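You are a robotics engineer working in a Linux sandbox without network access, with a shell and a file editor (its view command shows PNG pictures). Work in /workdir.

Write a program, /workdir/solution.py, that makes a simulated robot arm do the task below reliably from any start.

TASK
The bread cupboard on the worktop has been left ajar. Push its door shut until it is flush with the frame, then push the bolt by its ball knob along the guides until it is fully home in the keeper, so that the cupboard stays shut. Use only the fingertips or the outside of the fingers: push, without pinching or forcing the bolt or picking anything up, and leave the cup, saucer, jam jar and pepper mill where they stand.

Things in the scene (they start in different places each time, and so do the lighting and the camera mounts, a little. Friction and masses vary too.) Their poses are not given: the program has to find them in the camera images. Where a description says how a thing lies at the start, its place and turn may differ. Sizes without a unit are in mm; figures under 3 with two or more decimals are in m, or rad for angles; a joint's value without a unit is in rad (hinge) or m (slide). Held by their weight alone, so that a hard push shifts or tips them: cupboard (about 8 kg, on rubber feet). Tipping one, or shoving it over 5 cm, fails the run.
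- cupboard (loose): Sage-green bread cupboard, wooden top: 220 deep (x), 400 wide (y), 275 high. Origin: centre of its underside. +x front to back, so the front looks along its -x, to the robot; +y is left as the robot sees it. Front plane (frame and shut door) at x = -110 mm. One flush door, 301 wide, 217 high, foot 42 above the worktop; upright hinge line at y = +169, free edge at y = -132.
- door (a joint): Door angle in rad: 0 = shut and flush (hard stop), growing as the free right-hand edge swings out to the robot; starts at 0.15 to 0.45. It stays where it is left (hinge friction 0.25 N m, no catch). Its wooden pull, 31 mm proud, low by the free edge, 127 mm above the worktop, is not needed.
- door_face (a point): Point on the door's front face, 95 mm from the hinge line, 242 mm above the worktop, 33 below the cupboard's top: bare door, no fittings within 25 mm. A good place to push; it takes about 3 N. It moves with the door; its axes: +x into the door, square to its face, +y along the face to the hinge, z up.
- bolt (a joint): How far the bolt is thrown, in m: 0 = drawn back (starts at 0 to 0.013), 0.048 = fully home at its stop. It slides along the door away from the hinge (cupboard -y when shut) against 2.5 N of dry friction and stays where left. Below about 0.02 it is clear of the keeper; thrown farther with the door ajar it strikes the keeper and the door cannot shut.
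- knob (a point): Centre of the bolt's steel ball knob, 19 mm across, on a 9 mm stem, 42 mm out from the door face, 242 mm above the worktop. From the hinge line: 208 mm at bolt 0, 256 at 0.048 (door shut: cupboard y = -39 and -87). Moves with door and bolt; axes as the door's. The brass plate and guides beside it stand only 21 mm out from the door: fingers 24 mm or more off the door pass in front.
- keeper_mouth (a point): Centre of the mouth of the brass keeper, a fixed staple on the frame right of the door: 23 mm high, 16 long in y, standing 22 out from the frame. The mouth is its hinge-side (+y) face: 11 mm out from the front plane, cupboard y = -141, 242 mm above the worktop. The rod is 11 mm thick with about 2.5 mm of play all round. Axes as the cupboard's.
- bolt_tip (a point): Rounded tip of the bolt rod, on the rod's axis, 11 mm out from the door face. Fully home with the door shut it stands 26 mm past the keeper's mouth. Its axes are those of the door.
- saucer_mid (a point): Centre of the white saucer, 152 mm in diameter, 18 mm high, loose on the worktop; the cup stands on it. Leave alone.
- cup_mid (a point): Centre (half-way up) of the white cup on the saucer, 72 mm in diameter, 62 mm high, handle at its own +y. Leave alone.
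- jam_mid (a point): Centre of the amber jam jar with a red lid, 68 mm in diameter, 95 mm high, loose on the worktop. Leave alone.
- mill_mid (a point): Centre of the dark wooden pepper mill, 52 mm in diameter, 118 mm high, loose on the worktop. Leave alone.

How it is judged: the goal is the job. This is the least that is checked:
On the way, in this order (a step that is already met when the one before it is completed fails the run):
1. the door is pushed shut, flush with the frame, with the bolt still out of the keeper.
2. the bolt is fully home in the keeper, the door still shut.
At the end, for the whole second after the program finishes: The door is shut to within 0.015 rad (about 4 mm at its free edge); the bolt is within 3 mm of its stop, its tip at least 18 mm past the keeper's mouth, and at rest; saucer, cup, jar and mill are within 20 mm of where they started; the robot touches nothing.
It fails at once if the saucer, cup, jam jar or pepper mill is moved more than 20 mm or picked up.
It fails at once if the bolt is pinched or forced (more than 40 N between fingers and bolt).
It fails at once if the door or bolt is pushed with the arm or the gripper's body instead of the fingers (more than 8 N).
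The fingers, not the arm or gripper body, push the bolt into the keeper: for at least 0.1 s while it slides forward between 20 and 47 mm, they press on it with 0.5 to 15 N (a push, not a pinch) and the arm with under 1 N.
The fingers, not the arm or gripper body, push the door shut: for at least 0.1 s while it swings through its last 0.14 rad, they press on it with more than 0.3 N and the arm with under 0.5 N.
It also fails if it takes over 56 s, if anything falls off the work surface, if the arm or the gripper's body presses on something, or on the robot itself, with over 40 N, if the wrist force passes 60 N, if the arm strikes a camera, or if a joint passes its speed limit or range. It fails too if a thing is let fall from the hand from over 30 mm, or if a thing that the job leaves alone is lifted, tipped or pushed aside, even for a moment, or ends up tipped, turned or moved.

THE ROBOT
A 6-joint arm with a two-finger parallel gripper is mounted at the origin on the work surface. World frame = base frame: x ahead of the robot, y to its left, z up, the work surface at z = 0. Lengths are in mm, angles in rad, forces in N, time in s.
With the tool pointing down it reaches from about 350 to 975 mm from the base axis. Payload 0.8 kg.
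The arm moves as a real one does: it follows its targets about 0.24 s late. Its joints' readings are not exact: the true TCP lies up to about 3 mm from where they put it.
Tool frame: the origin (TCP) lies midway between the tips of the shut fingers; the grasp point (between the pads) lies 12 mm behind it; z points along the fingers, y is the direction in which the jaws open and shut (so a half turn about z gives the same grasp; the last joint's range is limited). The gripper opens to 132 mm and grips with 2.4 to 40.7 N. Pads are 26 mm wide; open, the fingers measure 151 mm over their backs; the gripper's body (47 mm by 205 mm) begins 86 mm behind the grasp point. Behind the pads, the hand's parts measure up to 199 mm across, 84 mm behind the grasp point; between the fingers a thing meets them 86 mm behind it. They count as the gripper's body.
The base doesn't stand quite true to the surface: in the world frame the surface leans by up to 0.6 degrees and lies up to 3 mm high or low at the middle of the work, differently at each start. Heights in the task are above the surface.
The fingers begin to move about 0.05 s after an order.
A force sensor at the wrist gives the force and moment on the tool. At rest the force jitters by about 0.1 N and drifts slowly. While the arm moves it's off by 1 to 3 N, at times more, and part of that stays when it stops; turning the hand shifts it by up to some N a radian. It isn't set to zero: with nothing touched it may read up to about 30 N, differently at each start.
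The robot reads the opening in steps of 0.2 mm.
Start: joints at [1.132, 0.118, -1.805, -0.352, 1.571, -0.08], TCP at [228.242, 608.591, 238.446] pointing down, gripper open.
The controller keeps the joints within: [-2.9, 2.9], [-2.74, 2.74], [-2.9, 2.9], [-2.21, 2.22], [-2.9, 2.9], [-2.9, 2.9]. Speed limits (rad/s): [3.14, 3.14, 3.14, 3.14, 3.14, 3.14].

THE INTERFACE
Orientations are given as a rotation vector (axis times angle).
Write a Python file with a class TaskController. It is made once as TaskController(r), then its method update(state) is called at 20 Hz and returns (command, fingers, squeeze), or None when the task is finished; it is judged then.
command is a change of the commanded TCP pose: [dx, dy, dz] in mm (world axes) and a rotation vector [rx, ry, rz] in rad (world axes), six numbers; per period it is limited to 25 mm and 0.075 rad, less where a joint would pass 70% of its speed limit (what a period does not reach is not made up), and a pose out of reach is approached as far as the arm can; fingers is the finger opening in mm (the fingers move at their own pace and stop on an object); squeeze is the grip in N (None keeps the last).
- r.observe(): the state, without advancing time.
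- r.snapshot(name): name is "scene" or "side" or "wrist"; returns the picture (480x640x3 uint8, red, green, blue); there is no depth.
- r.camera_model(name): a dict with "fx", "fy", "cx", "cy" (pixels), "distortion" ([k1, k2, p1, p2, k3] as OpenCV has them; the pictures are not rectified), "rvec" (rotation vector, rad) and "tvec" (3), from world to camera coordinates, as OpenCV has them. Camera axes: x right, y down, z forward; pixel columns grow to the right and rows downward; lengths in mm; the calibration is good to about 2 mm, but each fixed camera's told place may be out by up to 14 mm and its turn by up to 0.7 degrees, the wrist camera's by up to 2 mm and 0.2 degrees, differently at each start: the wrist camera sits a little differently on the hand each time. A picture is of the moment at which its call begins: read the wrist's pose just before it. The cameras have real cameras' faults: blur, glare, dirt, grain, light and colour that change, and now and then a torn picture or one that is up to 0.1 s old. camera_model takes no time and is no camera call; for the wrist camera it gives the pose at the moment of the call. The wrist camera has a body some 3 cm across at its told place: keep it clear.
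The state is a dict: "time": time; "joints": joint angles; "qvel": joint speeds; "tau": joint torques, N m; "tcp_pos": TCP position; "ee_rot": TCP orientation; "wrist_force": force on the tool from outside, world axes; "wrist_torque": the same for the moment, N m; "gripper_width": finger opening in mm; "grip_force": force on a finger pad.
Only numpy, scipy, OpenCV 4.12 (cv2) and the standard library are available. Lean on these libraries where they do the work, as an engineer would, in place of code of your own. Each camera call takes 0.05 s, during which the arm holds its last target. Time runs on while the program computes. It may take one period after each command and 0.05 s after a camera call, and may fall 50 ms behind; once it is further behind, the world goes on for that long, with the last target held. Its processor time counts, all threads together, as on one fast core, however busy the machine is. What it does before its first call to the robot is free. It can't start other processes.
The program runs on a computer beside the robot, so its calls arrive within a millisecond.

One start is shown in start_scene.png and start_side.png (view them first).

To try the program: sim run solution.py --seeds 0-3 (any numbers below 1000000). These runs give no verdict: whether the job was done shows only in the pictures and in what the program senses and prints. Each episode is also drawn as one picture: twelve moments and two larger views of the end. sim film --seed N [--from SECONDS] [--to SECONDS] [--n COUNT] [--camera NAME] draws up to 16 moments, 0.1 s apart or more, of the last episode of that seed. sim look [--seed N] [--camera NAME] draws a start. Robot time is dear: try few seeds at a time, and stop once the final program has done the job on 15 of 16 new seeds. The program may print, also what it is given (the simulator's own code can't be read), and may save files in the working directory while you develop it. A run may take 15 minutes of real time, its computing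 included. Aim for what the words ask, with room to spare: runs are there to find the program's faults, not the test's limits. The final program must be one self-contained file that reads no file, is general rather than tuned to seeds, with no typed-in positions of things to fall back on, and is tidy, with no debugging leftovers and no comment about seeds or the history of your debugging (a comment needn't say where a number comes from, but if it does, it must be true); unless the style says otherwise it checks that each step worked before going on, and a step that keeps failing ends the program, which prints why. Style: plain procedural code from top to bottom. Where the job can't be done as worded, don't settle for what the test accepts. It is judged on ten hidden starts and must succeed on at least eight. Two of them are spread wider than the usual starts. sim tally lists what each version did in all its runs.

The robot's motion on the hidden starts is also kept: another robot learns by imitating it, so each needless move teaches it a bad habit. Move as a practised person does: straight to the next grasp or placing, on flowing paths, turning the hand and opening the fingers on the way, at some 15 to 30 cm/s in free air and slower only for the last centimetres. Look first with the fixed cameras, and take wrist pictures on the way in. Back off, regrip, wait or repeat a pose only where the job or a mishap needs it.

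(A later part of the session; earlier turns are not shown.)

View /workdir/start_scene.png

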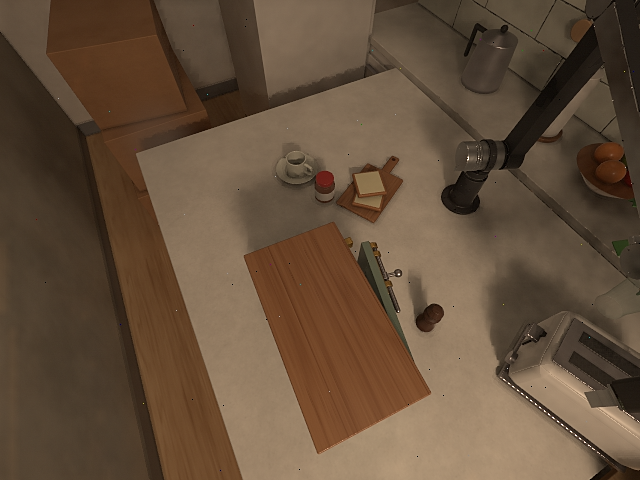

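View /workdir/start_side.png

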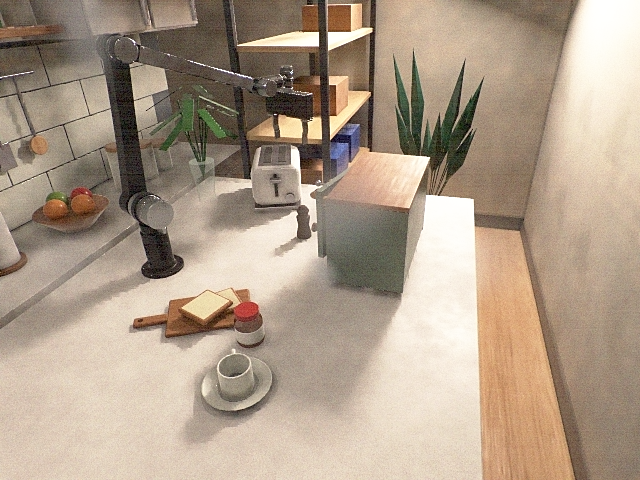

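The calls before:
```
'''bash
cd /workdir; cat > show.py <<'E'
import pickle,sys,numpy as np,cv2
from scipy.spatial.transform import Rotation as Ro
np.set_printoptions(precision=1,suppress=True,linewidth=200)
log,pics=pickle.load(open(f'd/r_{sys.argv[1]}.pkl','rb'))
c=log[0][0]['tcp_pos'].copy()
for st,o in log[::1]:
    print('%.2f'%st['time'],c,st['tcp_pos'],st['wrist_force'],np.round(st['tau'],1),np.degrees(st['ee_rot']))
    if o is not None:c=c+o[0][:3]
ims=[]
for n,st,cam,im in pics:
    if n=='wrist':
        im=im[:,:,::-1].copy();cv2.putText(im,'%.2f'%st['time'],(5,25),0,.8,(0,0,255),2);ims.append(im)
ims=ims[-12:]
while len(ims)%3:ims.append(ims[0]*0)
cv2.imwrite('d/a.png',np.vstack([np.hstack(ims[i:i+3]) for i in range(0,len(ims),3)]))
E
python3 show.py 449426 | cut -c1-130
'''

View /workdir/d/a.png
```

```text
0.00 [220.8 602.6 228.5] [220.8 602.6 228.5] [ 0.7 -4.7 -2.1] [ -0.1 -18.   10.6  -1.7   0.    0. ] [147.1 102.6  -2.2]
0.10 [221.  602.3 228.7] [220.4 601.8 227.3] [ 0.7 -4.9 -2.9] [ -0.1 -17.9  10.6  -1.7  -0.   -0. ] [147.1 102.5  -2.5]
0.15 [221.4 601.6 229.1] [220.  601.5 226.8] [ 0.4 -5.  -3.2] [ -0.2 -18.   10.5  -1.7   0.    0. ] [147.1 102.5  -2.6]
0.20 [222.2 600.4 229.8] [220.5 602.5 228.4] [ 0.8 -4.8 -2.4] [ -0.4 -18.7  10.3  -1.7  -0.   -0. ] [147.2 102.6  -2.3]
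0.25 [223.2 598.7 230.7] [220.6 602.8 229. ] [ 0.7 -4.7 -2.5] [ -1.6 -18.2  11.3  -2.4  -0.1   0. ] [147.2 102.6  -2.2]
0.30 [224.6 596.6 231.9] [220.5 602.1 228.4] [ 0.4 -5.  -3.1] [ -2.  -19.8  11.8  -2.8  -0.1   0.1] [147.2 102.6  -2.3]
0.35 [226.2 594.1 233.4] [221.3 602.3 229.3] [ 0.1 -4.7 -3.1] [ -2.1 -20.7  12.   -2.9  -0.2   0.1] [147.4 102.5  -2. ]
0.40 [228.  591.1 235. ] [223.8 602.7 232.5] [ 0.7 -4.9 -2.3] [ -1.8 -19.5  11.4  -2.6  -0.1   0.1] [147.7 102.2  -1.3]
0.45 [230.2 587.7 236.9] [226.2 602.5 236. ] [ 0.4 -4.7 -2.3] [ -1.7 -18.8  10.1  -2.5  -0.1   0.1] [148.1 101.9  -0.6]
0.50 [232.5 584.  239.1] [228.4 601.6 239.1] [ 0.3 -4.5 -2.5] [ -1.8 -19.2   8.1  -2.7  -0.1   0.1] [148.5 101.6  -0.1]
0.55 [235.1 579.9 241.4] [231.1 600.5 242.6] [ 0.6 -4.1 -2.3] [ -1.8 -19.3   7.6  -2.6  -0.1   0.1] [-148.9 -101.1   -0.5]
0.60 [238.  575.4 243.9] [234.1 598.6 246.3] [ 0.6 -4.6 -2.4] [ -1.7 -18.2   7.1  -2.5  -0.1   0.1] [-149.2 -100.4   -1.2]
0.65 [241.  570.6 246.6] [236.7 595.6 248.8] [ 0.5 -4.6 -2.8] [ -1.7 -18.    7.2  -2.5  -0.1   0.1] [-149.6  -99.7   -1.7]
0.70 [244.3 565.4 249.4] [239.1 591.6 250.3] [ 0.4 -4.9 -3.2] [ -1.7 -18.4   7.5  -2.7  -0.1   0.1] [-150.1  -99.    -2. ]
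0.75 [247.7 560.  252.4] [241.7 587.3 251.8] [ 0.4 -4.5 -3.8] [ -1.7 -18.6   7.8  -2.7  -0.1   0.1] [-150.7  -98.2   -2.3]
0.80 [251.4 554.2 255.5] [244.6 582.8 253.8] [ 0.1 -5.2 -2.8] [ -1.7 -18.3   7.8  -2.7  -0.1   0.1] [-151.3  -97.4   -2.7]
0.85 [255.2 548.1 258.7] [247.7 578.1 256.4] [-0.1 -5.2 -2.8] [ -1.7 -17.9   7.7  -2.7  -0.1   0.1] [-151.8  -96.4   -3.3]
0.90 [259.2 541.8 262. ] [251.  573.2 259.2] [ 0.2 -4.8 -2.6] [ -1.7 -17.5   7.6  -2.7  -0.1   0.1] [-152.4  -95.4   -3.8]
0.95 [263.3 535.2 265.3] [254.4 567.8 262.1] [ 0.2 -4.9 -2.7] [ -1.7 -17.2   7.6  -2.6  -0.1   0.1] [-153.1  -94.3   -4.4]
1.00 [267.7 528.4 268.7] [258.  562.1 265. ] [ 0.  -5.3 -2.1] [ -1.7 -17.    7.7  -2.7  -0.1   0.1] [-153.7  -93.1   -5. ]
1.05 [272.1 521.3 272. ] [261.7 556.2 268. ] [-0.4 -5.3 -2.3] [ -1.7 -16.7   7.7  -2.7  -0.1   0.1] [-154.4  -91.9   -5.6]
1.10 [276.7 514.  275.4] [265.6 550.1 271.2] [-0.6 -5.1 -2.9] [ -1.7 -16.3   7.7  -2.7  -0.1   0.1] [-155.1  -90.6   -6.3]
1.15 [281.4 506.6 278.7] [269.7 543.7 274.5] [-0.7 -5.4 -3.5] [ -1.7 -16.    7.7  -2.7  -0.1   0.1] [-155.8  -89.3   -7. ]
1.20 [286.3 498.9 281.9] [273.9 537.  277.8] [-0.2 -5.1 -3. ] [ -1.7 -15.6   7.7  -2.7  -0.1   0.1] [-156.6  -87.9   -7.7]
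1.25 [291.2 491.1 285. ] [278.2 530.1 281.1] [-0.2 -5.3 -2.5] [ -1.7 -15.3   7.7  -2.7  -0.1   0.1] [-157.3  -86.5   -8.4]
1.30 [296.3 483.1 288. ] [282.7 523.  284.4] [-0.6 -5.3 -1.9] [ -1.7 -15.    7.7  -2.7  -0.1   0.1] [-158.   -84.9   -9.2]
1.35 [301.4 474.9 290.8] [287.3 515.6 287.7] [-0.4 -5.4 -2.5] [ -1.7 -14.6   7.7  -2.7  -0.1   0.1] [-158.8  -83.4  -10. ]
1.40 [306.6 466.7 293.4] [292.1 508.1 291. ] [-0.  -5.2 -2.9] [ -1.7 -14.2   7.8  -2.7  -0.2   0. ] [-159.5  -81.8  -10.8]
1.45 [311.9 458.3 295.8] [297.  500.4 294.1] [ 0.3 -4.8 -3.1] [ -1.6 -13.9   7.8  -2.7  -0.2   0.1] [-160.3  -80.1  -11.6]
1.50 [317.3 449.8 298. ] [301.9 492.5 297.2] [-0.6 -5.5 -3. ] [ -1.6 -13.5   7.7  -2.7  -0.1   0.1] [-161.   -78.4  -12.5]
1.55 [322.7 441.3 299.9] [307.  484.5 300.1] [-0.7 -5.  -2.6] [ -1.7 -13.1   7.8  -2.7  -0.2   0.1] [-161.8  -76.6  -13.3]
1.60 [328.1 432.6 301.6] [312.1 476.4 302.8] [-1.2 -4.6 -3.4] [ -1.7 -12.8   7.7  -2.7  -0.1   0.1] [-162.5  -74.8  -14.2]
1.65 [333.6 423.9 303. ] [317.4 468.1 305.4] [-1.2 -4.6 -3. ] [ -1.7 -12.4   7.8  -2.7  -0.2   0.1] [-163.2  -73.   -15.1]
1.75 [344.7 406.4 304.8] [328.1 451.2 309.6] [-1.3 -5.6 -3.1] [ -1.4 -11.1   7.9  -2.8  -0.1   0.1] [-164.6  -69.3  -16.8]
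1.80 [350.2 397.6 305.3] [333.2 443.5 311.3] [-1.3 -5.1 -2.1] [ -1.5 -11.9   7.7  -2.7  -0.2   0.1] [-165.2  -67.6  -17.6]
1.85 [355.8 388.9 305.4] [337.8 436.  312.5] [-0.8 -4.9 -1.5] [ -1.6 -11.7   7.6  -2.7  -0.2   0.1] [-165.7  -65.8  -18.4]
1.90 [361.3 380.1 305.2] [342.6 427.6 313.5] [-1.3 -5.  -2.3] [ -2.3 -10.8   7.9  -2.8  -0.2   0.1] [-166.3  -63.8  -19.2]
2.00 [372.3 362.7 303.9] [355.  408.7 315.2] [-1.4 -5.6 -3.1] [-1.4 -9.7  7.9 -2.7 -0.2  0.1] [-167.7  -59.6  -21.2]
2.05 [377.8 354.  302.8] [360.9 400.  315.6] [-1.2 -5.6 -2.7] [ -1.5 -10.5   7.7  -2.7  -0.1   0.1] [-168.3  -57.7  -22. ]
2.10 [383.2 345.5 301.4] [366.1 391.9 315.8] [-1.5 -5.2 -2.7] [ -1.6 -10.1   7.6  -2.7  -0.2   0.1] [-168.7  -55.7  -22.8]
2.15 [388.6 337.  299.8] [371.5 383.1 315.5] [-1.4 -4.8 -3.1] [-1.6 -9.5  7.7 -2.7 -0.2  0.1] [-169.2  -53.7  -23.8]
2.25 [399.1 320.3 295.9] [382.  365.6 313.8] [-1.  -5.4 -3.3] [-1.5 -8.9  8.  -2.8 -0.2  0.1] [-170.1  -49.7  -25.6]
2.30 [404.2 312.2 293.6] [387.3 357.3 312.6] [-1.1 -5.5 -3. ] [-1.5 -9.4  7.9 -2.8 -0.2  0.1] [-170.6  -47.8  -26.3]
2.35 [409.2 304.2 291.1] [392.3 349.7 311.7] [-1.9 -5.2 -2.6] [-1.6 -8.9  7.6 -2.7 -0.2  0.1] [-170.8  -45.9  -27.2]
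2.40 [414.2 296.4 288.5] [397.5 341.5 310.2] [-2.1 -5.9 -2.1] [-2.2 -8.4  7.6 -2.7 -0.2  0.1] [-171.1  -43.9  -28.1]
2.50 [423.8 281.2 283. ] [408.6 323.4 305.5] [-1.8 -5.4 -3.1] [-1.4 -8.4  8.  -2.8 -0.2  0.1] [-171.9  -39.7  -29.7]
2.55 [428.4 274.  280.2] [413.9 315.  303.1] [-2.2 -5.5 -3.8] [-1.5 -8.8  8.  -2.9 -0.2  0.1] [-172.3  -37.8  -30.4]
2.60 [432.8 266.9 277.3] [419.2 307.2 301.5] [-2.6 -5.2 -2.8] [-1.5 -8.2  7.6 -2.7 -0.2  0.1] [-172.4  -35.9  -31.2]
2.65 [437.1 260.1 274.3] [424.2 299.5 299.2] [-2.2 -5.2 -2.3] [-1.6 -7.9  7.5 -2.7 -0.2  0.1] [-172.6  -34.   -32.1]
2.75 [445.3 247.2 268.6] [433.8 283.4 292.6] [-2.3 -5.8 -2.6] [-1.4 -7.5  8.  -2.8 -0.2  0.1] [-173.1  -30.3  -33.4]
2.80 [449.1 241.1 265.8] [438.1 275.8 289.9] [-2.8 -5.7 -3. ] [-1.4 -5.4  8.1 -2.9 -0.2  0.1] [-173.3  -28.5  -34. ]
2.85 [452.8 235.3 263.1] [442.8 268.7 288.6] [-2.3 -5.6 -3.2] [-1.5 -1.5  7.7 -2.8 -0.1  0.1] [-173.3  -26.8  -34.9]
2.90 [456.2 229.9 260.4] [447.3 261.8 287.3] [-3.2 -5.2 -3.1] [-1.6 -0.1  7.4 -2.7 -0.1  0.1] [-173.3  -25.1  -35.8]
3.00 [462.5 219.9 255.6] [455.5 247.8 281.8] [-3.5 -5.7 -3.5] [-1.4 -0.9  7.8 -2.8  0.   0.1] [-173.5  -21.9  -37.1]
3.05 [465.3 215.4 253.4] [459.  241.3 278.9] [-3.1 -6.2 -4.2] [-1.4 -0.9  7.9 -2.9  0.   0.1] [-173.7  -20.4  -37.5]
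3.10 [467.9 211.3 251.3] [462.8 235.6 277.1] [-3.1 -5.5 -3.4] [-1.5 -0.7  7.4 -2.8  0.   0.1] [-173.6  -19.   -38.2]
3.15 [470.3 207.5 249.5] [466.5 230.2 275.1] [-2.8 -5.2 -2.8] [-1.6 -0.6  7.3 -2.7  0.1  0.1] [-173.6  -17.7  -38.8]
3.25 [474.3 201.2 246.3] [472.4 219.6 269.4] [-2.7 -5.  -4.2] [-1.2 -1.1  7.7 -2.8  0.   0.1] [-173.7  -15.2  -39.6]
3.30 [475.9 198.7 245. ] [475.  215.2 267.2] [-3.2 -5.9 -3.8] [-1.2 -1.   7.6 -2.8  0.1  0.1] [-173.8  -14.2  -40. ]
3.35 [477.2 196.6 243.9] [477.  213.5 265.4] [-3.7 -5.3 -3.4] [-1.6 -0.8  7.2 -2.7 -0.   0.1] [-173.5  -13.5  -40.2]
3.40 [478.3 194.9 243.1] [479.3 210.1 263.1] [-3.  -5.8 -3.1] [-1.5 -0.9  7.2 -2.7  0.1  0.1] [-173.6  -12.8  -40.5]
3.50 [479.5 193.  242.1] [482.5 204.6 257.8] [-3.3 -5.2 -4.1] [-1.2 -1.4  7.6 -2.8  0.1  0.1] [-173.7  -11.5  -40.7]
3.55 [479.7 192.7 242. ] [483.7 202.9 256.2] [-3.  -5.2 -3.9] [-1.3 -1.4  7.4 -2.8  0.   0.1] [-173.7  -11.   -40.8]
3.60 [479.7 192.7 242. ] [484.7 202.2 255.2] [-3.2 -5.1 -4. ] [-1.6 -1.4  7.2 -2.8 -0.   0.1] [-173.5  -10.7  -41. ]
3.65 [479.7 192.7 242. ] [485.6 200.8 254.3] [-3.3 -5.4 -3.9] [-1.4 -1.3  7.3 -2.8  0.1  0.1] [-173.6  -10.4  -41.1]
3.70 [479.7 192.7 242. ] [486.1 200.  253.4] [-3.3 -5.5 -4. ] [-1.3 -1.5  7.3 -2.8  0.1  0.1] [-173.6  -10.2  -41.1]
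3.75 [479.7 192.7 242. ] [486.3 199.9 252.8] [-3.  -5.  -3.8] [-1.5 -1.4  7.3 -2.8  0.   0.1] [-173.5  -10.1  -41.1]
3.80 [479.7 192.7 242. ] [486.6 199.5 252.5] [-3.1 -5.1 -3.7] [-1.5 -1.3  7.2 -2.8  0.   0.1] [-173.5  -10.   -41.2]
3.85 [479.7 192.7 242. ] [486.8 199.4 252.4] [-3.2 -4.9 -3.7] [-1.5 -1.3  7.2 -2.8  0.   0.1] [-173.5  -10.   -41.2]
3.90 [479.7 192.7 242. ] [486.9 199.4 252.3] [-3.6 -5.  -3.5] [-1.5 -1.3  7.2 -2.8  0.   0.1] [-173.5  -10.   -41.2]
3.95 [479.7 192.7 242. ] [486.9 199.3 252.2] [-3.3 -5.2 -3.7] [-1.5 -1.3  7.2 -2.8  0.1  0.1] [-173.5   -9.9  -41.2]
4.00 [479.7 192.7 242. ] [486.9 199.2 252.1] [-3.4 -5.  -3.6] [-1.5 -1.3  7.2 -2.8  0.   0.1] [-173.5   -9.9  -41.2]
4.05 [479.7 192.7 242. ] [487.  199.2 252.1] [-3.5 -5.  -3.6] [-1.5 -1.3  7.2 -2.8  0.1  0.1] [-173.5   -9.9  -41.2]
4.10 [479.7 192.7 242. ] [487.  199.1 252.1] [-3.5 -5.  -3.8] [-1.5 -1.3  7.2 -2.8  0.   0.1] [-173.5   -9.9  -41.3]
4.15 [479.7 192.7 242. ] [487.  199.1 252. ] [-3.3 -5.1 -3.6] [-1.5 -1.3  7.2 -2.8  0.   0.1] [-173.5   -9.9  -41.3]
4.20 [479.7 192.7 242. ] [487. 199. 252.] [-3.4 -5.1 -3.6] [-1.5 -1.3  7.2 -2.8  0.   0.1] [-173.5   -9.9  -41.2]
4.25 [479.7 192.7 242. ] [487. 199. 252.] [-3.4 -5.2 -3.7] [-1.5 -1.3  7.2 -2.8  0.   0.1] [-173.5   -9.9  -41.2]
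4.30 [479.7 192.7 242. ] [487.1 198.9 252. ] [-3.5 -5.  -3.6] [-1.5 -1.3  7.2 -2.8  0.1  0.1] [-173.5   -9.9  -41.2]
4.35 [479.7 192.7 242. ] [487.1 198.9 252. ] [-3.6 -4.9 -3.5] [-1.5 -1.3  7.2 -2.8  0.   0.1] [-173.5   -9.9  -41.2]
4.40 [479.7 192.7 242. ] [487.1 198.8 252. ] [-3.5 -5.1 -3.6] [-1.5 -1.3  7.2 -2.8  0.   0.1] [-173.5   -9.9  -41.2]
4.45 [479.7 192.7 242. ] [487.1 198.8 252. ] [-3.6 -5.1 -3.7] [-1.5 -1.3  7.2 -2.8  0.   0.1] [-173.5   -9.8  -41.2]
4.50 [479.7 192.7 242. ] [487.1 198.8 251.9] [-3.4 -5.  -3.4] [-1.5 -1.2  7.2 -2.7  0.   0.1] [-173.5   -9.8  -41.2]
4.55 [479.7 192.7 242. ] [487.1 198.8 251.9] [-3.5 -5.  -3.7] [-1.5 -1.2  7.2 -2.8  0.   0.1] [-173.5   -9.8  -41.2]
4.70 [480.7 192.8 242. ] [487.1 198.7 251.9] [-3.7 -5.2 -3.7] [-1.5 -1.2  7.1 -2.8  0.   0.1] [-173.5   -9.8  -41.2]
4.75 [481.7 192.9 242. ] [487.1 198.7 252. ] [-3.4 -4.9 -3.6] [-1.5 -0.6  7.4 -2.8  0.   0.1] [-173.5   -9.8  -41.2]
4.80 [482.7 193.1 242. ] [487.2 198.7 251.9] [-3.3 -4.9 -3.4] [-1.6 -1.   7.9 -2.8  0.   0.1] [-173.5   -9.8  -41.3]
4.85 [483.6 193.2 242. ] [487.4 198.7 251.4] [-3.1 -5.1 -3.3] [-1.6 -1.   8.7 -2.7  0.   0. ] [-173.5   -9.8  -41.2]
4.90 [484.6 193.3 242. ] [487.5 198.6 250.4] [-3.5 -5.2 -3.3] [-1.5 -1.2  9.8 -2.8  0.   0. ] [-173.6   -9.8  -41.1]
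4.95 [485.6 193.4 242. ] [487.7 198.4 249.4] [-3.4 -5.6 -3.6] [-1.6 -1.3 11.2 -2.8  0.  -0.1] [-173.7   -9.8  -40.9]
5.00 [486.6 193.5 242. ] [488.1 198.4 248.4] [-3.5 -5.5 -3.3] [-1.5 -1.3 12.8 -2.8  0.  -0.1] [-173.7   -9.8  -40.8]
5.05 [487.6 193.7 242. ] [488.3 198.3 247.3] [-3.6 -5.2 -3.3] [-1.5 -1.3 14.6 -2.7  0.  -0.1] [-173.8   -9.8  -40.7]
5.10 [488.6 193.8 242. ] [488.6 198.2 246.1] [-3.4 -5.  -3.9] [-1.5 -1.5 15.1 -2.9  0.1 -0.1] [-173.9   -9.8  -40.5]
5.15 [489.6 193.9 242. ] [489.5 198.4 245.9] [-3.4 -5.2 -3.5] [-1.5 -1.7 15.2 -2.9  0.  -0.1] [-173.9   -9.9  -40.4]
5.20 [490.6 194.  242. ] [491.2 198.6 247.1] [-3.4 -5.1 -3.6] [-1.5 -1.5 14.7 -2.8  0.  -0.1] [-173.8   -9.8  -40.6]
5.25 [491.6 194.1 242. ] [492.9 199.  248.7] [-3.5 -5.  -3.9] [-1.5 -1.4 14.3 -2.7  0.1 -0.1] [-173.7   -9.8  -40.9]
5.30 [492.6 194.3 242. ] [494.4 199.3 249.8] [-3.4 -5.5 -3.4] [-1.5 -1.5 14.3 -2.7  0.1 -0. ] [-173.6   -9.8  -41. ]
5.35 [493.6 194.4 242. ] [495.7 199.5 250.2] [-3.4 -5.6 -3.6] [-1.5 -1.6 14.4 -2.8  0.1 -0.1] [-173.6   -9.8  -41. ]
5.40 [494.6 194.5 242. ] [496.8 199.7 250.5] [-3.4 -5.6 -3.6] [-1.5 -1.6 14.6 -2.8  0.  -0.1] [-173.6   -9.8  -41.1]
5.45 [495.6 194.6 242. ] [498.  199.9 250.9] [-3.5 -5.5 -3.7] [-1.5 -1.7 14.5 -2.8  0.1 -0.1] [-173.6   -9.8  -41.1]
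5.50 [496.6 194.7 242. ] [499.2 200.1 251.2] [-3.4 -5.5 -3.6] [-1.5 -1.7 14.5 -2.8  0.  -0.1] [-173.6   -9.8  -41.2]
5.55 [497.5 194.9 242. ] [500.3 200.2 251.4] [-3.2 -5.3 -3.5] [-1.5 -1.7 14.5 -2.8  0.1 -0.1] [-173.6   -9.8  -41.2]
5.60 [498.5 195.  242. ] [501.3 200.4 251.6] [-3.7 -5.1 -3.7] [-1.5 -1.8 14.5 -2.7  0.  -0.1] [-173.6   -9.8  -41.2]
5.65 [499.5 195.1 242. ] [502.4 200.5 251.6] [-3.5 -5.3 -3.9] [-1.5 -1.8 14.5 -2.8  0.  -0.1] [-173.5   -9.8  -41.2]
5.70 [500.5 195.2 242. ] [503.4 200.7 251.7] [-3.5 -5.4 -3.7] [-1.5 -1.9 14.5 -2.8  0.  -0.1] [-173.5   -9.8  -41.2]
5.75 [501.5 195.3 242. ] [504.4 200.8 251.8] [-3.3 -5.  -3.6] [-1.5 -1.9 14.5 -2.8  0.1 -0.1] [-173.5   -9.8  -41.2]
5.80 [502.5 195.5 242. ] [505.5 200.9 251.8] [-3.3 -5.4 -3.6] [-1.5 -1.9 14.5 -2.8  0.1 -0.1] [-173.5   -9.8  -41.2]
5.85 [503.5 195.6 242. ] [506.5 201.  251.9] [-3.5 -5.3 -3.6] [-1.5 -2.  14.5 -2.8  0.1 -0.1] [-173.5   -9.8  -41.2]
5.90 [504.5 195.7 242. ] [507.5 201.2 251.9] [-3.7 -5.1 -3.5] [-1.5 -2.  14.5 -2.7  0.  -0.1] [-173.5   -9.8  -41.2]
5.95 [505.5 195.8 242. ] [508.2 201.3 251.7] [-7.3 -5.9 -2.3] [-1.6 -1.4 14.8 -2.8  0.  -0.1] [-173.5   -9.2  -41.2]
6.00 [506.5 195.9 242. ] [508.8 201.3 251.6] [-9.4 -7.3 -1.2] [-1.6 -0.8 15.1 -3.   0.1 -0.1] [-173.7   -9.5  -41.3]
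6.05 [507.5 196.1 242. ] [509.5 201.1 251.5] [-6.4 -7.1 -2.3] [-1.6 -1.4 15.2 -3.   0.3 -0.1] [-174.2   -9.7  -41.6]
6.10 [508.5 196.2 242. ] [509.4 206.2 251.3] [-3.4 -5.2 -3.7] [-1.6 -2.6 14.8 -2.8  0.1 -0.1] [-173.2  -10.4  -41. ]
6.15 [509.5 196.3 242. ] [510.5 207.3 252.1] [-3.  -5.2 -3.5] [-2.6 -2.4 14.3 -2.8 -0.1 -0.1] [-173.2  -10.6  -41.2]
6.20 [510.5 196.4 242. ] [511.5 207.8 252.1] [-6.6 -5.3 -1.9] [-1.4 -1.8 14.5 -2.7 -0.2 -0.1] [-172.9  -10.3  -41. ]
6.25 [511.4 196.5 242. ] [512.1 207.7 252. ] [-9.1 -5.5 -1.1] [-3.2 -0.6 15.  -2.9 -0.3 -0.1] [-173.   -10.5  -41. ]
6.30 [512.4 196.7 242. ] [513.2 207.5 251.9] [-9.4 -5.9 -1.1] [-2.2 -0.8 15.  -2.9 -0.3 -0.1] [-173.   -10.4  -40.9]
6.35 [513.4 196.8 242. ] [514.6 207.1 252. ] [-7.  -5.4 -2.4] [-2.5 -1.6 14.8 -2.8 -0.3 -0.1] [-173.   -10.3  -41. ]
6.40 [514.4 196.9 242. ] [515.9 206.8 252. ] [-6.3 -5.  -2.2] [-2.2 -1.8 14.6 -2.8 -0.4 -0.1] [-173.   -10.3  -41. ]
6.45 [515.4 197.  242. ] [517.  206.6 252. ] [-6.6 -5.  -2.3] [-2.5 -1.7 14.7 -2.8 -0.4 -0.1] [-173.   -10.3  -41. ]
6.50 [516.4 197.1 242. ] [518.1 206.4 252. ] [-7.3 -5.2 -1.9] [-2.7 -1.5 14.7 -2.8 -0.5 -0.1] [-173.1  -10.2  -41. ]
6.55 [517.4 197.3 242. ] [519.2 206.2 252. ] [-7.2 -4.4 -1.8] [-2.8 -1.5 14.7 -2.8 -0.5 -0.1] [-173.1  -10.2  -41. ]
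6.60 [518.4 197.4 242. ] [520.4 206.  252. ] [-6.8 -4.4 -2.3] [-2.8 -1.7 14.7 -2.8 -0.5 -0.1] [-173.1  -10.2  -41. ]
6.65 [519.4 197.5 242. ] [521.5 205.8 252. ] [-6.8 -4.3 -2.1] [-2.9 -1.8 14.6 -2.8 -0.5 -0.1] [-173.1  -10.1  -41. ]
6.70 [520.4 197.6 242. ] [522.6 205.7 252. ] [-7.3 -4.6 -1.9] [-3.  -1.8 14.6 -2.8 -0.6 -0.1] [-173.1  -10.1  -41. ]
6.75 [521.4 197.7 242. ] [523.7 205.6 252. ] [-6.9 -4.1 -2. ] [-3.1 -1.8 14.6 -2.8 -0.6 -0.1] [-173.1  -10.1  -41. ]
6.80 [522.4 197.9 242. ] [524.8 205.5 252. ] [-7.1 -3.8 -2.5] [-3.2 -1.9 14.6 -2.8 -0.7 -0.1] [-173.2  -10.1  -41. ]
6.85 [523.4 198.  242. ] [525.8 205.4 252. ] [-7.  -3.6 -2.3] [-3.2 -1.9 14.6 -2.8 -0.7 -0.1] [-173.2  -10.   -41.1]
6.90 [524.4 198.1 242. ] [526.9 205.3 252. ] [-7.  -3.8 -2.3] [-3.3 -2.  14.6 -2.8 -0.7 -0.1] [-173.2  -10.1  -41.1]
6.95 [525.3 198.2 242. ] [527.9 205.2 251.9] [-7.4 -3.5 -1.9] [-3.4 -2.  14.6 -2.8 -0.7 -0. ] [-173.3  -10.5  -41.1]
7.00 [526.3 198.3 242. ] [529.  205.2 251.9] [-6.9 -3.7 -2. ] [-3.4 -2.  14.6 -2.8 -0.7  0.1] [-173.4  -10.8  -41.1]
7.05 [527.3 198.5 242. ] [530.  205.1 251.9] [-6.7 -3.8 -2.4] [-3.4 -2.1 14.6 -2.8 -0.8  0.1] [-173.4  -10.7  -41.1]
7.10 [528.3 198.6 242. ] [531.  205.2 251.9] [-7.3 -3.6 -2.1] [-3.5 -2.1 14.6 -2.8 -0.8  0.1] [-173.4  -10.6  -41.1]
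7.15 [529.3 198.7 242. ] [532.  205.2 251.9] [-7.3 -3.3 -1.9] [-3.5 -2.1 14.6 -2.7 -0.8  0.1] [-173.4  -10.4  -41.2]
7.20 [530.3 198.8 242. ] [533.  205.2 251.9] [-7.5 -3.6 -2.2] [-3.5 -2.1 14.6 -2.8 -0.8  0.1] [-173.4  -10.3  -41.2]
7.25 [531.3 198.9 242. ] [534.  205.3 251.9] [-7.4 -3.6 -2.1] [-3.6 -2.2 14.6 -2.8 -0.8  0.1] [-173.4  -10.3  -41.2]
7.30 [532.3 199.1 242. ] [535.  205.3 251.9] [-7.4 -3.7 -2.3] [-3.6 -2.2 14.6 -2.8 -0.8  0.1] [-173.4  -10.2  -41.2]
7.35 [533.3 199.2 242. ] [536.  205.4 251.8] [-7.7 -3.8 -1.9] [-3.6 -2.2 14.6 -2.8 -0.8  0.1] [-173.4  -10.1  -41.2]
7.40 [534.3 199.3 242. ] [537.  205.5 251.8] [-7.5 -3.7 -1.9] [-3.7 -2.2 14.6 -2.8 -0.8  0.1] [-173.4  -10.1  -41.2]
7.45 [535.3 199.4 242. ] [538.  205.5 251.8] [-7.7 -3.5 -1.8] [-3.7 -2.2 14.7 -2.8 -0.8  0.1] [-173.4  -10.1  -41.2]
7.50 [536.3 199.5 242. ] [538.9 205.6 251.7] [-8.  -3.5 -1.6] [-3.7 -2.3 14.7 -2.8 -0.8  0.1] [-173.5  -10.1  -41.2]
7.55 [537.3 199.6 242. ] [539.4 205.7 251.6] [-15.   -5.4   1.3] [-4.2 -0.3 15.3 -3.  -0.8  0.1] [-173.5  -10.1  -41.1]
7.60 [537.3 199.6 242. ] [539.8 205.8 251.6] [-21.5  -6.8   4.5] [-4.6  1.3 15.9 -3.1 -0.8  0. ] [-173.5  -10.1  -41.1]
7.65 [537.3 199.6 242. ] [540.  205.8 251.5] [-27.   -8.5   7.1] [-4.8  2.6 16.4 -3.1 -0.8  0. ] [-173.6  -10.   -41.1]
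7.70 [537.3 199.6 242. ] [540.2 205.9 251.5] [-29.9  -9.2   8.4] [-4.9  3.4 16.8 -3.2 -0.7 -0. ] [-173.6  -10.   -41.1]
7.75 [537.3 199.6 242. ] [540.3 205.9 251.5] [-30.2  -9.4   8.3] [-4.9  3.5 17.1 -3.4 -0.7  0. ] [-173.6  -10.   -41.1]
7.80 [537.3 199.6 242. ] [540.3 205.9 251.5] [-30.6  -9.3   8.4] [-4.8  3.5 17.3 -3.4 -0.7 -0. ] [-173.6  -10.   -41.1]
7.85 [537.3 199.6 242. ] [540.3 205.9 251.5] [-30.8  -9.2   8.2] [-4.8  3.5 17.4 -3.4 -0.7 -0.1] [-173.6  -10.   -41.1]
7.90 [537.3 199.6 242. ] [540.3 205.9 251.6] [-30.8  -9.4   8. ] [-4.8  3.5 17.4 -3.5 -0.7 -0. ] [-173.6  -10.   -41.1]
7.95 [537.3 199.6 242. ] [540.3 205.9 251.6] [-30.9  -9.5   8.1] [-4.9  3.5 17.5 -3.5 -0.7 -0.1] [-173.6  -10.   -41.1]
8.00 [537.3 199.6 242. ] [540.3 205.9 251.6] [-30.9  -9.4   8.2] [-4.9  3.5 17.5 -3.5 -0.7 -0.1] [-173.6  -10.   -41.1]
8.05 [537.3 199.6 242. ] [540.3 205.9 251.6] [-31.   -9.3   8.1] [-4.9  3.5 17.5 -3.5 -0.7 -0.1] [-173.6  -10.   -41.1]
8.10 [537.3 199.6 242. ] [540.3 205.9 251.6] [-31.   -9.5   8.2] [-4.8  3.5 17.5 -3.5 -0.7 -0. ] [-173.6  -10.   -41.1]
8.15 [537.3 199.6 242. ] [540.3 205.9 251.5] [-31.   -9.4   8.2] [-4.8  3.5 17.5 -3.5 -0.7 -0.1] [-173.6  -10.   -41.1]
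8.20 [537.3 199.6 242. ] [540.3 205.9 251.6] [-30.9  -9.3   8. ] [-4.8  3.5 17.5 -3.5 -0.7 -0.1] [-173.6  -10.   -41.1]
8.25 [537.3 199.6 242. ] [540.3 205.9 251.6] [-31.   -9.5   8. ] [-4.8  3.5 17.5 -3.5 -0.7 -0.1] [-173.6  -10.   -41.1]
8.30 [537.3 199.6 242. ] [540.3 205.9 251.6] [-31.   -9.5   8.2] [-4.8  3.5 17.5 -3.5 -0.7 -0.1] [-173.6  -10.   -41.1]
8.35 [537.3 199.6 242. ] [540.3 205.9 251.6] [-31.   -9.5   8.1] [-4.8  3.5 17.5 -3.5 -0.7 -0.1] [-173.6  -10.   -41.1]
8.40 [537.3 199.6 242. ] [540.3 205.9 251.6] [-30.9  -9.4   8.2] [-4.8  3.5 17.5 -3.5 -0.7 -0.1] [-173.6  -10.   -41.1]
8.45 [537.3 199.6 242. ] [540.3 205.9 251.6] [-30.9  -9.4   8. ] [-4.8  3.5 17.5 -3.5 -0.7 -0.1] [-173.6  -10.   -41.1]
8.50 [537.3 199.6 242. ] [540.3 205.9 251.6] [-30.8  -9.4   8.2] [-4.8  3.5 17.6 -3.5 -0.7 -0.1] [-173.6  -10.   -41.1]
8.55 [537.3 199.6 242. ] [540.3 205.9 251.6] [-30.9  -9.3   8.2] [-4.8  3.5 17.6 -3.5 -0.7 -0.1] [-173.6  -10.   -41.1]
8.75 [537.  199.6 242. ] [540.3 205.9 251.6] [-30.9  -9.5   8.2] [-4.8  3.4 17.6 -3.5 -0.7 -0.1] [-173.6  -10.   -41.1]
8.80 [536.1 199.5 242. ] [540.3 205.9 251.6] [-31.1  -9.4   8. ] [-4.8  3.3 17.5 -3.5 -0.7 -0.1] [-173.6  -10.   -41.1]
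8.85 [534.7 199.3 242. ] [540.3 205.9 251.6] [-30.9  -9.3   8.1] [-4.7  2.4 17.2 -3.5 -0.7 -0.1] [-173.6  -10.   -41.1]
8.90 [532.9 199.1 242. ] [540.3 205.9 251.5] [-30.9  -9.4   8.3] [-4.5  0.4 16.5 -3.5 -0.7 -0.1] [-173.6  -10.   -41.1]
8.95 [530.7 198.9 242. ] [540.3 205.9 251.6] [-30.9  -9.4   8.1] [-4.2 -2.8 15.4 -3.3 -0.7 -0. ] [-173.6  -10.   -41.1]
9.00 [528.3 198.6 242. ] [540.3 205.9 251.6] [-30.   -9.3   7.6] [-3.8 -2.7 13.7 -3.1 -0.8 -0. ] [-173.6  -10.   -41. ]
9.05 [525.5 198.2 242. ] [540.3 205.9 251.6] [-29.7  -9.1   7.6] [-3.3 -2.7 11.6 -2.9 -0.7  0. ] [-173.6  -10.   -41.1]
9.10 [522.6 197.9 242. ] [539.9 205.8 251.7] [-20.5  -7.1   1.3] [-2.8 -7.4  9.1 -2.5 -0.8  0.1] [-173.6  -10.1  -40.9]
9.15 [519.5 197.5 242. ] [539.4 205.7 251.9] [-11.2  -4.6  -3.1] [ -2.1 -11.5   9.1  -2.1  -0.8   0.1] [-173.5  -10.   -41. ]
9.20 [516.4 197.1 242. ] [539.  204.7 252.4] [-5.2 -2.8 -4.7] [ -1.4 -14.3   8.4  -1.8  -0.8   0.1] [-173.6   -9.8  -41.2]
9.25 [513.3 196.8 242. ] [539.6 199.5 254.9] [-3.4 -5.1 -4.4] [ -0.5 -11.8   7.1  -1.6  -0.3   0.1] [-174.3   -9.2  -42.1]
9.30 [510.2 196.4 242. ] [538.8 196.4 256.9] [-2.6 -5.1 -3.2] [  1.1 -11.4   6.3  -1.3  -0.    0.1] [-174.4   -8.5  -42.6]
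9.35 [507.3 196.  242. ] [536.2 194.6 256.9] [-3.4 -5.3 -3.1] [  1.6 -10.9   6.5  -1.2   0.    0. ] [-174.2   -8.2  -42.5]
9.40 [504.6 195.7 242. ] [532.7 192.3 255.3] [-3.3 -5.4 -4. ] [  2.4 -11.3   7.1  -1.3   0.1   0.1] [-174.3   -7.9  -42.2]
9.45 [502.1 195.4 242. ] [528.9 190.8 254.1] [-3.3 -5.5 -3.8] [  1.6 -11.7   7.3  -1.4   0.1   0.1] [-174.8   -8.   -42.2]
9.50 [499.9 195.1 242. ] [524.4 194.  253.7] [-3.4 -5.8 -3.9] [  1.8 -10.7   7.2  -1.3   0.1   0.1] [-174.1   -8.4  -41.8]
9.55 [498.1 194.9 242. ] [520.2 196.8 253.5] [-2.9 -4.7 -3.4] [  1.4 -10.8   6.9  -1.3  -0.    0.1] [-173.8   -8.8  -41.6]
9.60 [496.7 194.8 242. ] [516.2 198.6 253.3] [-3.4 -5.1 -3.2] [  1.4 -10.    7.2  -1.3   0.    0.1] [-173.7   -9.2  -41.6]
9.65 [495.9 194.7 242. ] [512.6 200.5 253. ] [-2.9 -5.7 -3.6] [  1.4 -10.3   7.1  -1.3  -0.    0.1] [-173.6   -9.6  -41.5]
9.70 [495.6 194.6 242. ] [509.1 202.8 252.8] [-3.2 -5.1 -3.3] [ 1.4 -9.8  7.2 -1.4 -0.   0.1] [-173.4  -10.   -41.4]
9.75 [495.6 194.6 242. ] [506.4 204.4 252.7] [-3.6 -5.  -3. ] [ 0.4 -9.6  7.2 -1.3  0.   0.1] [-173.4  -10.4  -41.4]
9.80 [495.6 194.6 242. ] [504.9 204.1 252.6] [-3.4 -5.4 -2.9] [ 1.1 -9.9  7.1 -1.3 -0.1  0.1] [-173.4  -10.3  -41.3]
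9.85 [495.6 194.6 242. ] [504.3 202.8 252.6] [-3.4 -5.7 -3.4] [ 1.2 -9.5  7.2 -1.3 -0.1  0.1] [-173.5  -10.2  -41.4]
9.90 [495.6 194.6 242. ] [503.7 202.3 252.4] [-3.3 -5.5 -3.7] [ 0.7 -9.9  7.1 -1.4 -0.1  0.1] [-173.5  -10.1  -41.4]
9.95 [495.6 194.6 242. ] [503.2 202.4 252.3] [-3.4 -5.2 -3.8] [ 0.3 -9.7  7.1 -1.3 -0.1  0.1] [-173.4  -10.1  -41.3]
10.00 [495.6 194.6 242. ] [502.9 202.3 252.2] [-3.2 -5.3 -3.7] [-0.1 -9.7  7.1 -1.3 -0.1  0.1] [-173.5  -10.1  -41.3]
10.05 [495.6 194.6 242. ] [502.7 202.3 252.1] [-3.1 -5.1 -3.4] [-0.5 -9.9  7.1 -1.3 -0.   0.1] [-173.5  -10.1  -41.3]
10.10 [495.6 194.6 242. ] [502.6 202.2 252.1] [-3.2 -5.3 -3.7] [-1.  -9.8  7.1 -1.3 -0.   0.1] [-173.5  -10.1  -41.3]
10.15 [495.6 194.6 242. ] [502.5 202.3 252. ] [-3.1 -5.2 -3.4] [-1.4 -9.8  7.1 -1.3 -0.   0.1] [-173.5  -10.1  -41.3]
10.20 [495.6 194.6 242. ] [502.5 202.2 252. ] [-2.9 -5.4 -3.4] [-1.7 -9.8  7.1 -1.3 -0.   0.1] [-173.5  -10.1  -41.3]
10.30 [495.6 194.2 242. ] [502.5 202.  252. ] [-2.9 -5.4 -3.6] [-1.6 -9.8  7.1 -1.3 -0.   0.1] [-173.5  -10.1  -41.2]
10.35 [495.8 193.  242. ] [502.6 201.7 251.9] [-3.2 -5.5 -3.4] [-1.5 -9.8  7.1 -1.3  0.   0.1] [-173.5  -10.   -41.3]
10.40 [496. 191. 242.] [502.7 201.5 251.9] [-3.  -5.1 -3.5] [-1.6 -9.9  7.1 -1.3  0.   0. ] [-173.5  -10.   -41.2]
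10.45 [496.3 188.4 242. ] [502.8 200.9 251.9] [-3.1 -5.  -3.2] [-1.6 -9.9  7.1 -1.3  0.1 -0.1] [-173.5   -9.9  -41.3]
10.50 [496.7 185.3 242. ] [502.8 200.4 251.9] [-3.  -5.  -3.5] [-1.6 -9.9  7.1 -1.4  0.  -0.1] [-173.5   -9.9  -41.2]
10.55 [497.1 181.8 242. ] [502.8 199.6 251.9] [-3.2 -5.  -3.7] [-2.1 -9.8  7.1 -1.4  0.  -0.1] [-173.5  -10.   -41.2]
10.60 [497.6 177.8 242. ] [503.1 197.6 251.9] [-2.7 -4.9 -3.8] [-1.9 -9.9  7.1 -1.4  0.  -0.1] [-173.5  -10.   -41.2]
10.65 [498.1 173.7 242. ] [503.6 194.7 251.9] [-3.2 -5.2 -3.6] [-1.5 -9.8  7.1 -1.5  0.1 -0.1] [-173.5   -9.9  -41.2]
10.70 [498.6 169.3 242. ] [503.9 192.  251.9] [-3.4 -5.  -3.3] [-1.8 -9.7  7.1 -1.5  0.  -0.1] [-173.5   -9.9  -41.2]
10.75 [499.2 164.8 242. ] [504.3 188.6 251.9] [-3.3 -4.8 -3.8] [-1.7 -9.7  7.1 -1.5  0.  -0.1] [-173.5   -9.9  -41.2]
10.80 [499.7 160.4 242. ] [504.9 184.7 251.9] [-3.6 -4.8 -3.7] [-1.6 -9.6  7.1 -1.5  0.  -0.1] [-173.6   -9.8  -41.2]
10.85 [500.2 156.  242. ] [505.4 180.8 251.9] [-3.7 -4.5 -3.3] [-1.6 -9.5  7.1 -1.6  0.  -0.1] [-173.6   -9.8  -41.2]
10.90 [500.7 151.8 242. ] [505.9 176.6 251.9] [-3.3 -4.9 -3.2] [-1.6 -9.5  7.1 -1.6  0.  -0.1] [-173.6   -9.8  -41.2]
10.95 [501.2 147.9 242. ] [506.5 172.3 251.9] [-3.1 -4.8 -3.1] [-1.5 -9.4  7.1 -1.6  0.1 -0.1] [-173.6   -9.8  -41.2]
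11.00 [501.6 144.4 242. ] [507.  168.  251.9] [-3.3 -5.6 -3.5] [-1.5 -9.3  7.1 -1.6  0.1 -0.1] [-173.6   -9.8  -41.2]
11.05 [502.  141.2 242. ] [507.6 163.8 251.9] [-3.6 -5.2 -3.1] [-1.5 -9.2  7.1 -1.6  0.1 -0.1] [-173.6   -9.8  -41.3]
11.10 [502.3 138.7 242. ] [508.1 159.7 252. ] [-3.5 -5.3 -3.4] [-1.4 -9.2  7.1 -1.5  0.1 -0.1] [-173.6   -9.8  -41.3]
11.15 [502.5 136.7 242. ] [508.5 155.9 252. ] [-3.1 -5.4 -3.8] [-1.4 -9.1  7.1 -1.5  0.  -0.1] [-173.6   -9.8  -41.3]
11.20 [502.7 135.5 242. ] [509.  152.4 252. ] [-3.4 -5.3 -3.3] [-1.4 -9.1  7.2 -1.4  0.1 -0.1] [-173.6   -9.8  -41.3]
11.25 [502.7 135.1 242. ] [509.4 149.3 252.1] [-3.1 -5.2 -3.4] [-1.4 -9.   7.2 -1.3  0.1 -0.1] [-173.6   -9.8  -41.3]
11.30 [502.7 135.1 242. ] [509.7 146.6 252.1] [-3.4 -5.  -3.6] [-1.4 -9.   7.2 -1.3  0.1 -0.1] [-173.6   -9.7  -41.3]
11.35 [502.7 135.1 242. ] [510.  144.3 252.1] [-3.  -4.9 -3.6] [-1.4 -9.   7.2 -1.3  0.1 -0.1] [-173.6   -9.7  -41.3]
11.40 [502.7 135.1 242. ] [510.3 142.4 252.1] [-3.1 -5.3 -3.6] [-1.4 -9.   7.2 -1.3  0.1 -0.1] [-173.6   -9.6  -41.3]
11.45 [502.7 135.1 242. ] [510.5 140.9 252. ] [-3.2 -5.5 -3.6] [-1.4 -9.   7.2 -1.3  0.1 -0.1] [-173.6   -9.5  -41.3]
11.50 [502.7 135.1 242. ] [510.7 139.8 252. ] [-3.2 -5.4 -3.6] [-1.4 -9.   7.2 -1.3  0.1 -0.1] [-173.6   -9.4  -41.3]
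11.55 [502.7 135.1 242. ] [510.9 139.  252. ] [-3.1 -5.3 -3.4] [-1.4 -9.   7.2 -1.3  0.1 -0.1] [-173.6   -9.4  -41.3]
11.60 [502.7 135.1 242. ] [510.9 138.7 252. ] [-3.3 -5.1 -3.5] [-0.9 -9.   7.2 -1.3  0.1 -0.1] [-173.6   -9.4  -41.3]
11.65 [502.7 135.1 242. ] [510.9 138.8 252. ] [-3.2 -5.3 -3.6] [-0.2 -9.   7.1 -1.3  0.1 -0.1] [-173.6   -9.4  -41.3]
11.70 [502.7 135.1 242. ] [510.8 139.  251.9] [-3.4 -5.3 -3.7] [ 0.4 -9.   7.2 -1.3  0.1 -0.1] [-173.6   -9.5  -41.3]
11.75 [502.7 135.1 242. ] [510.8 138.8 251.9] [-3.2 -5.1 -3.6] [ 0.9 -9.   7.2 -1.3  0.1 -0.1] [-173.6   -9.4  -41.3]
```

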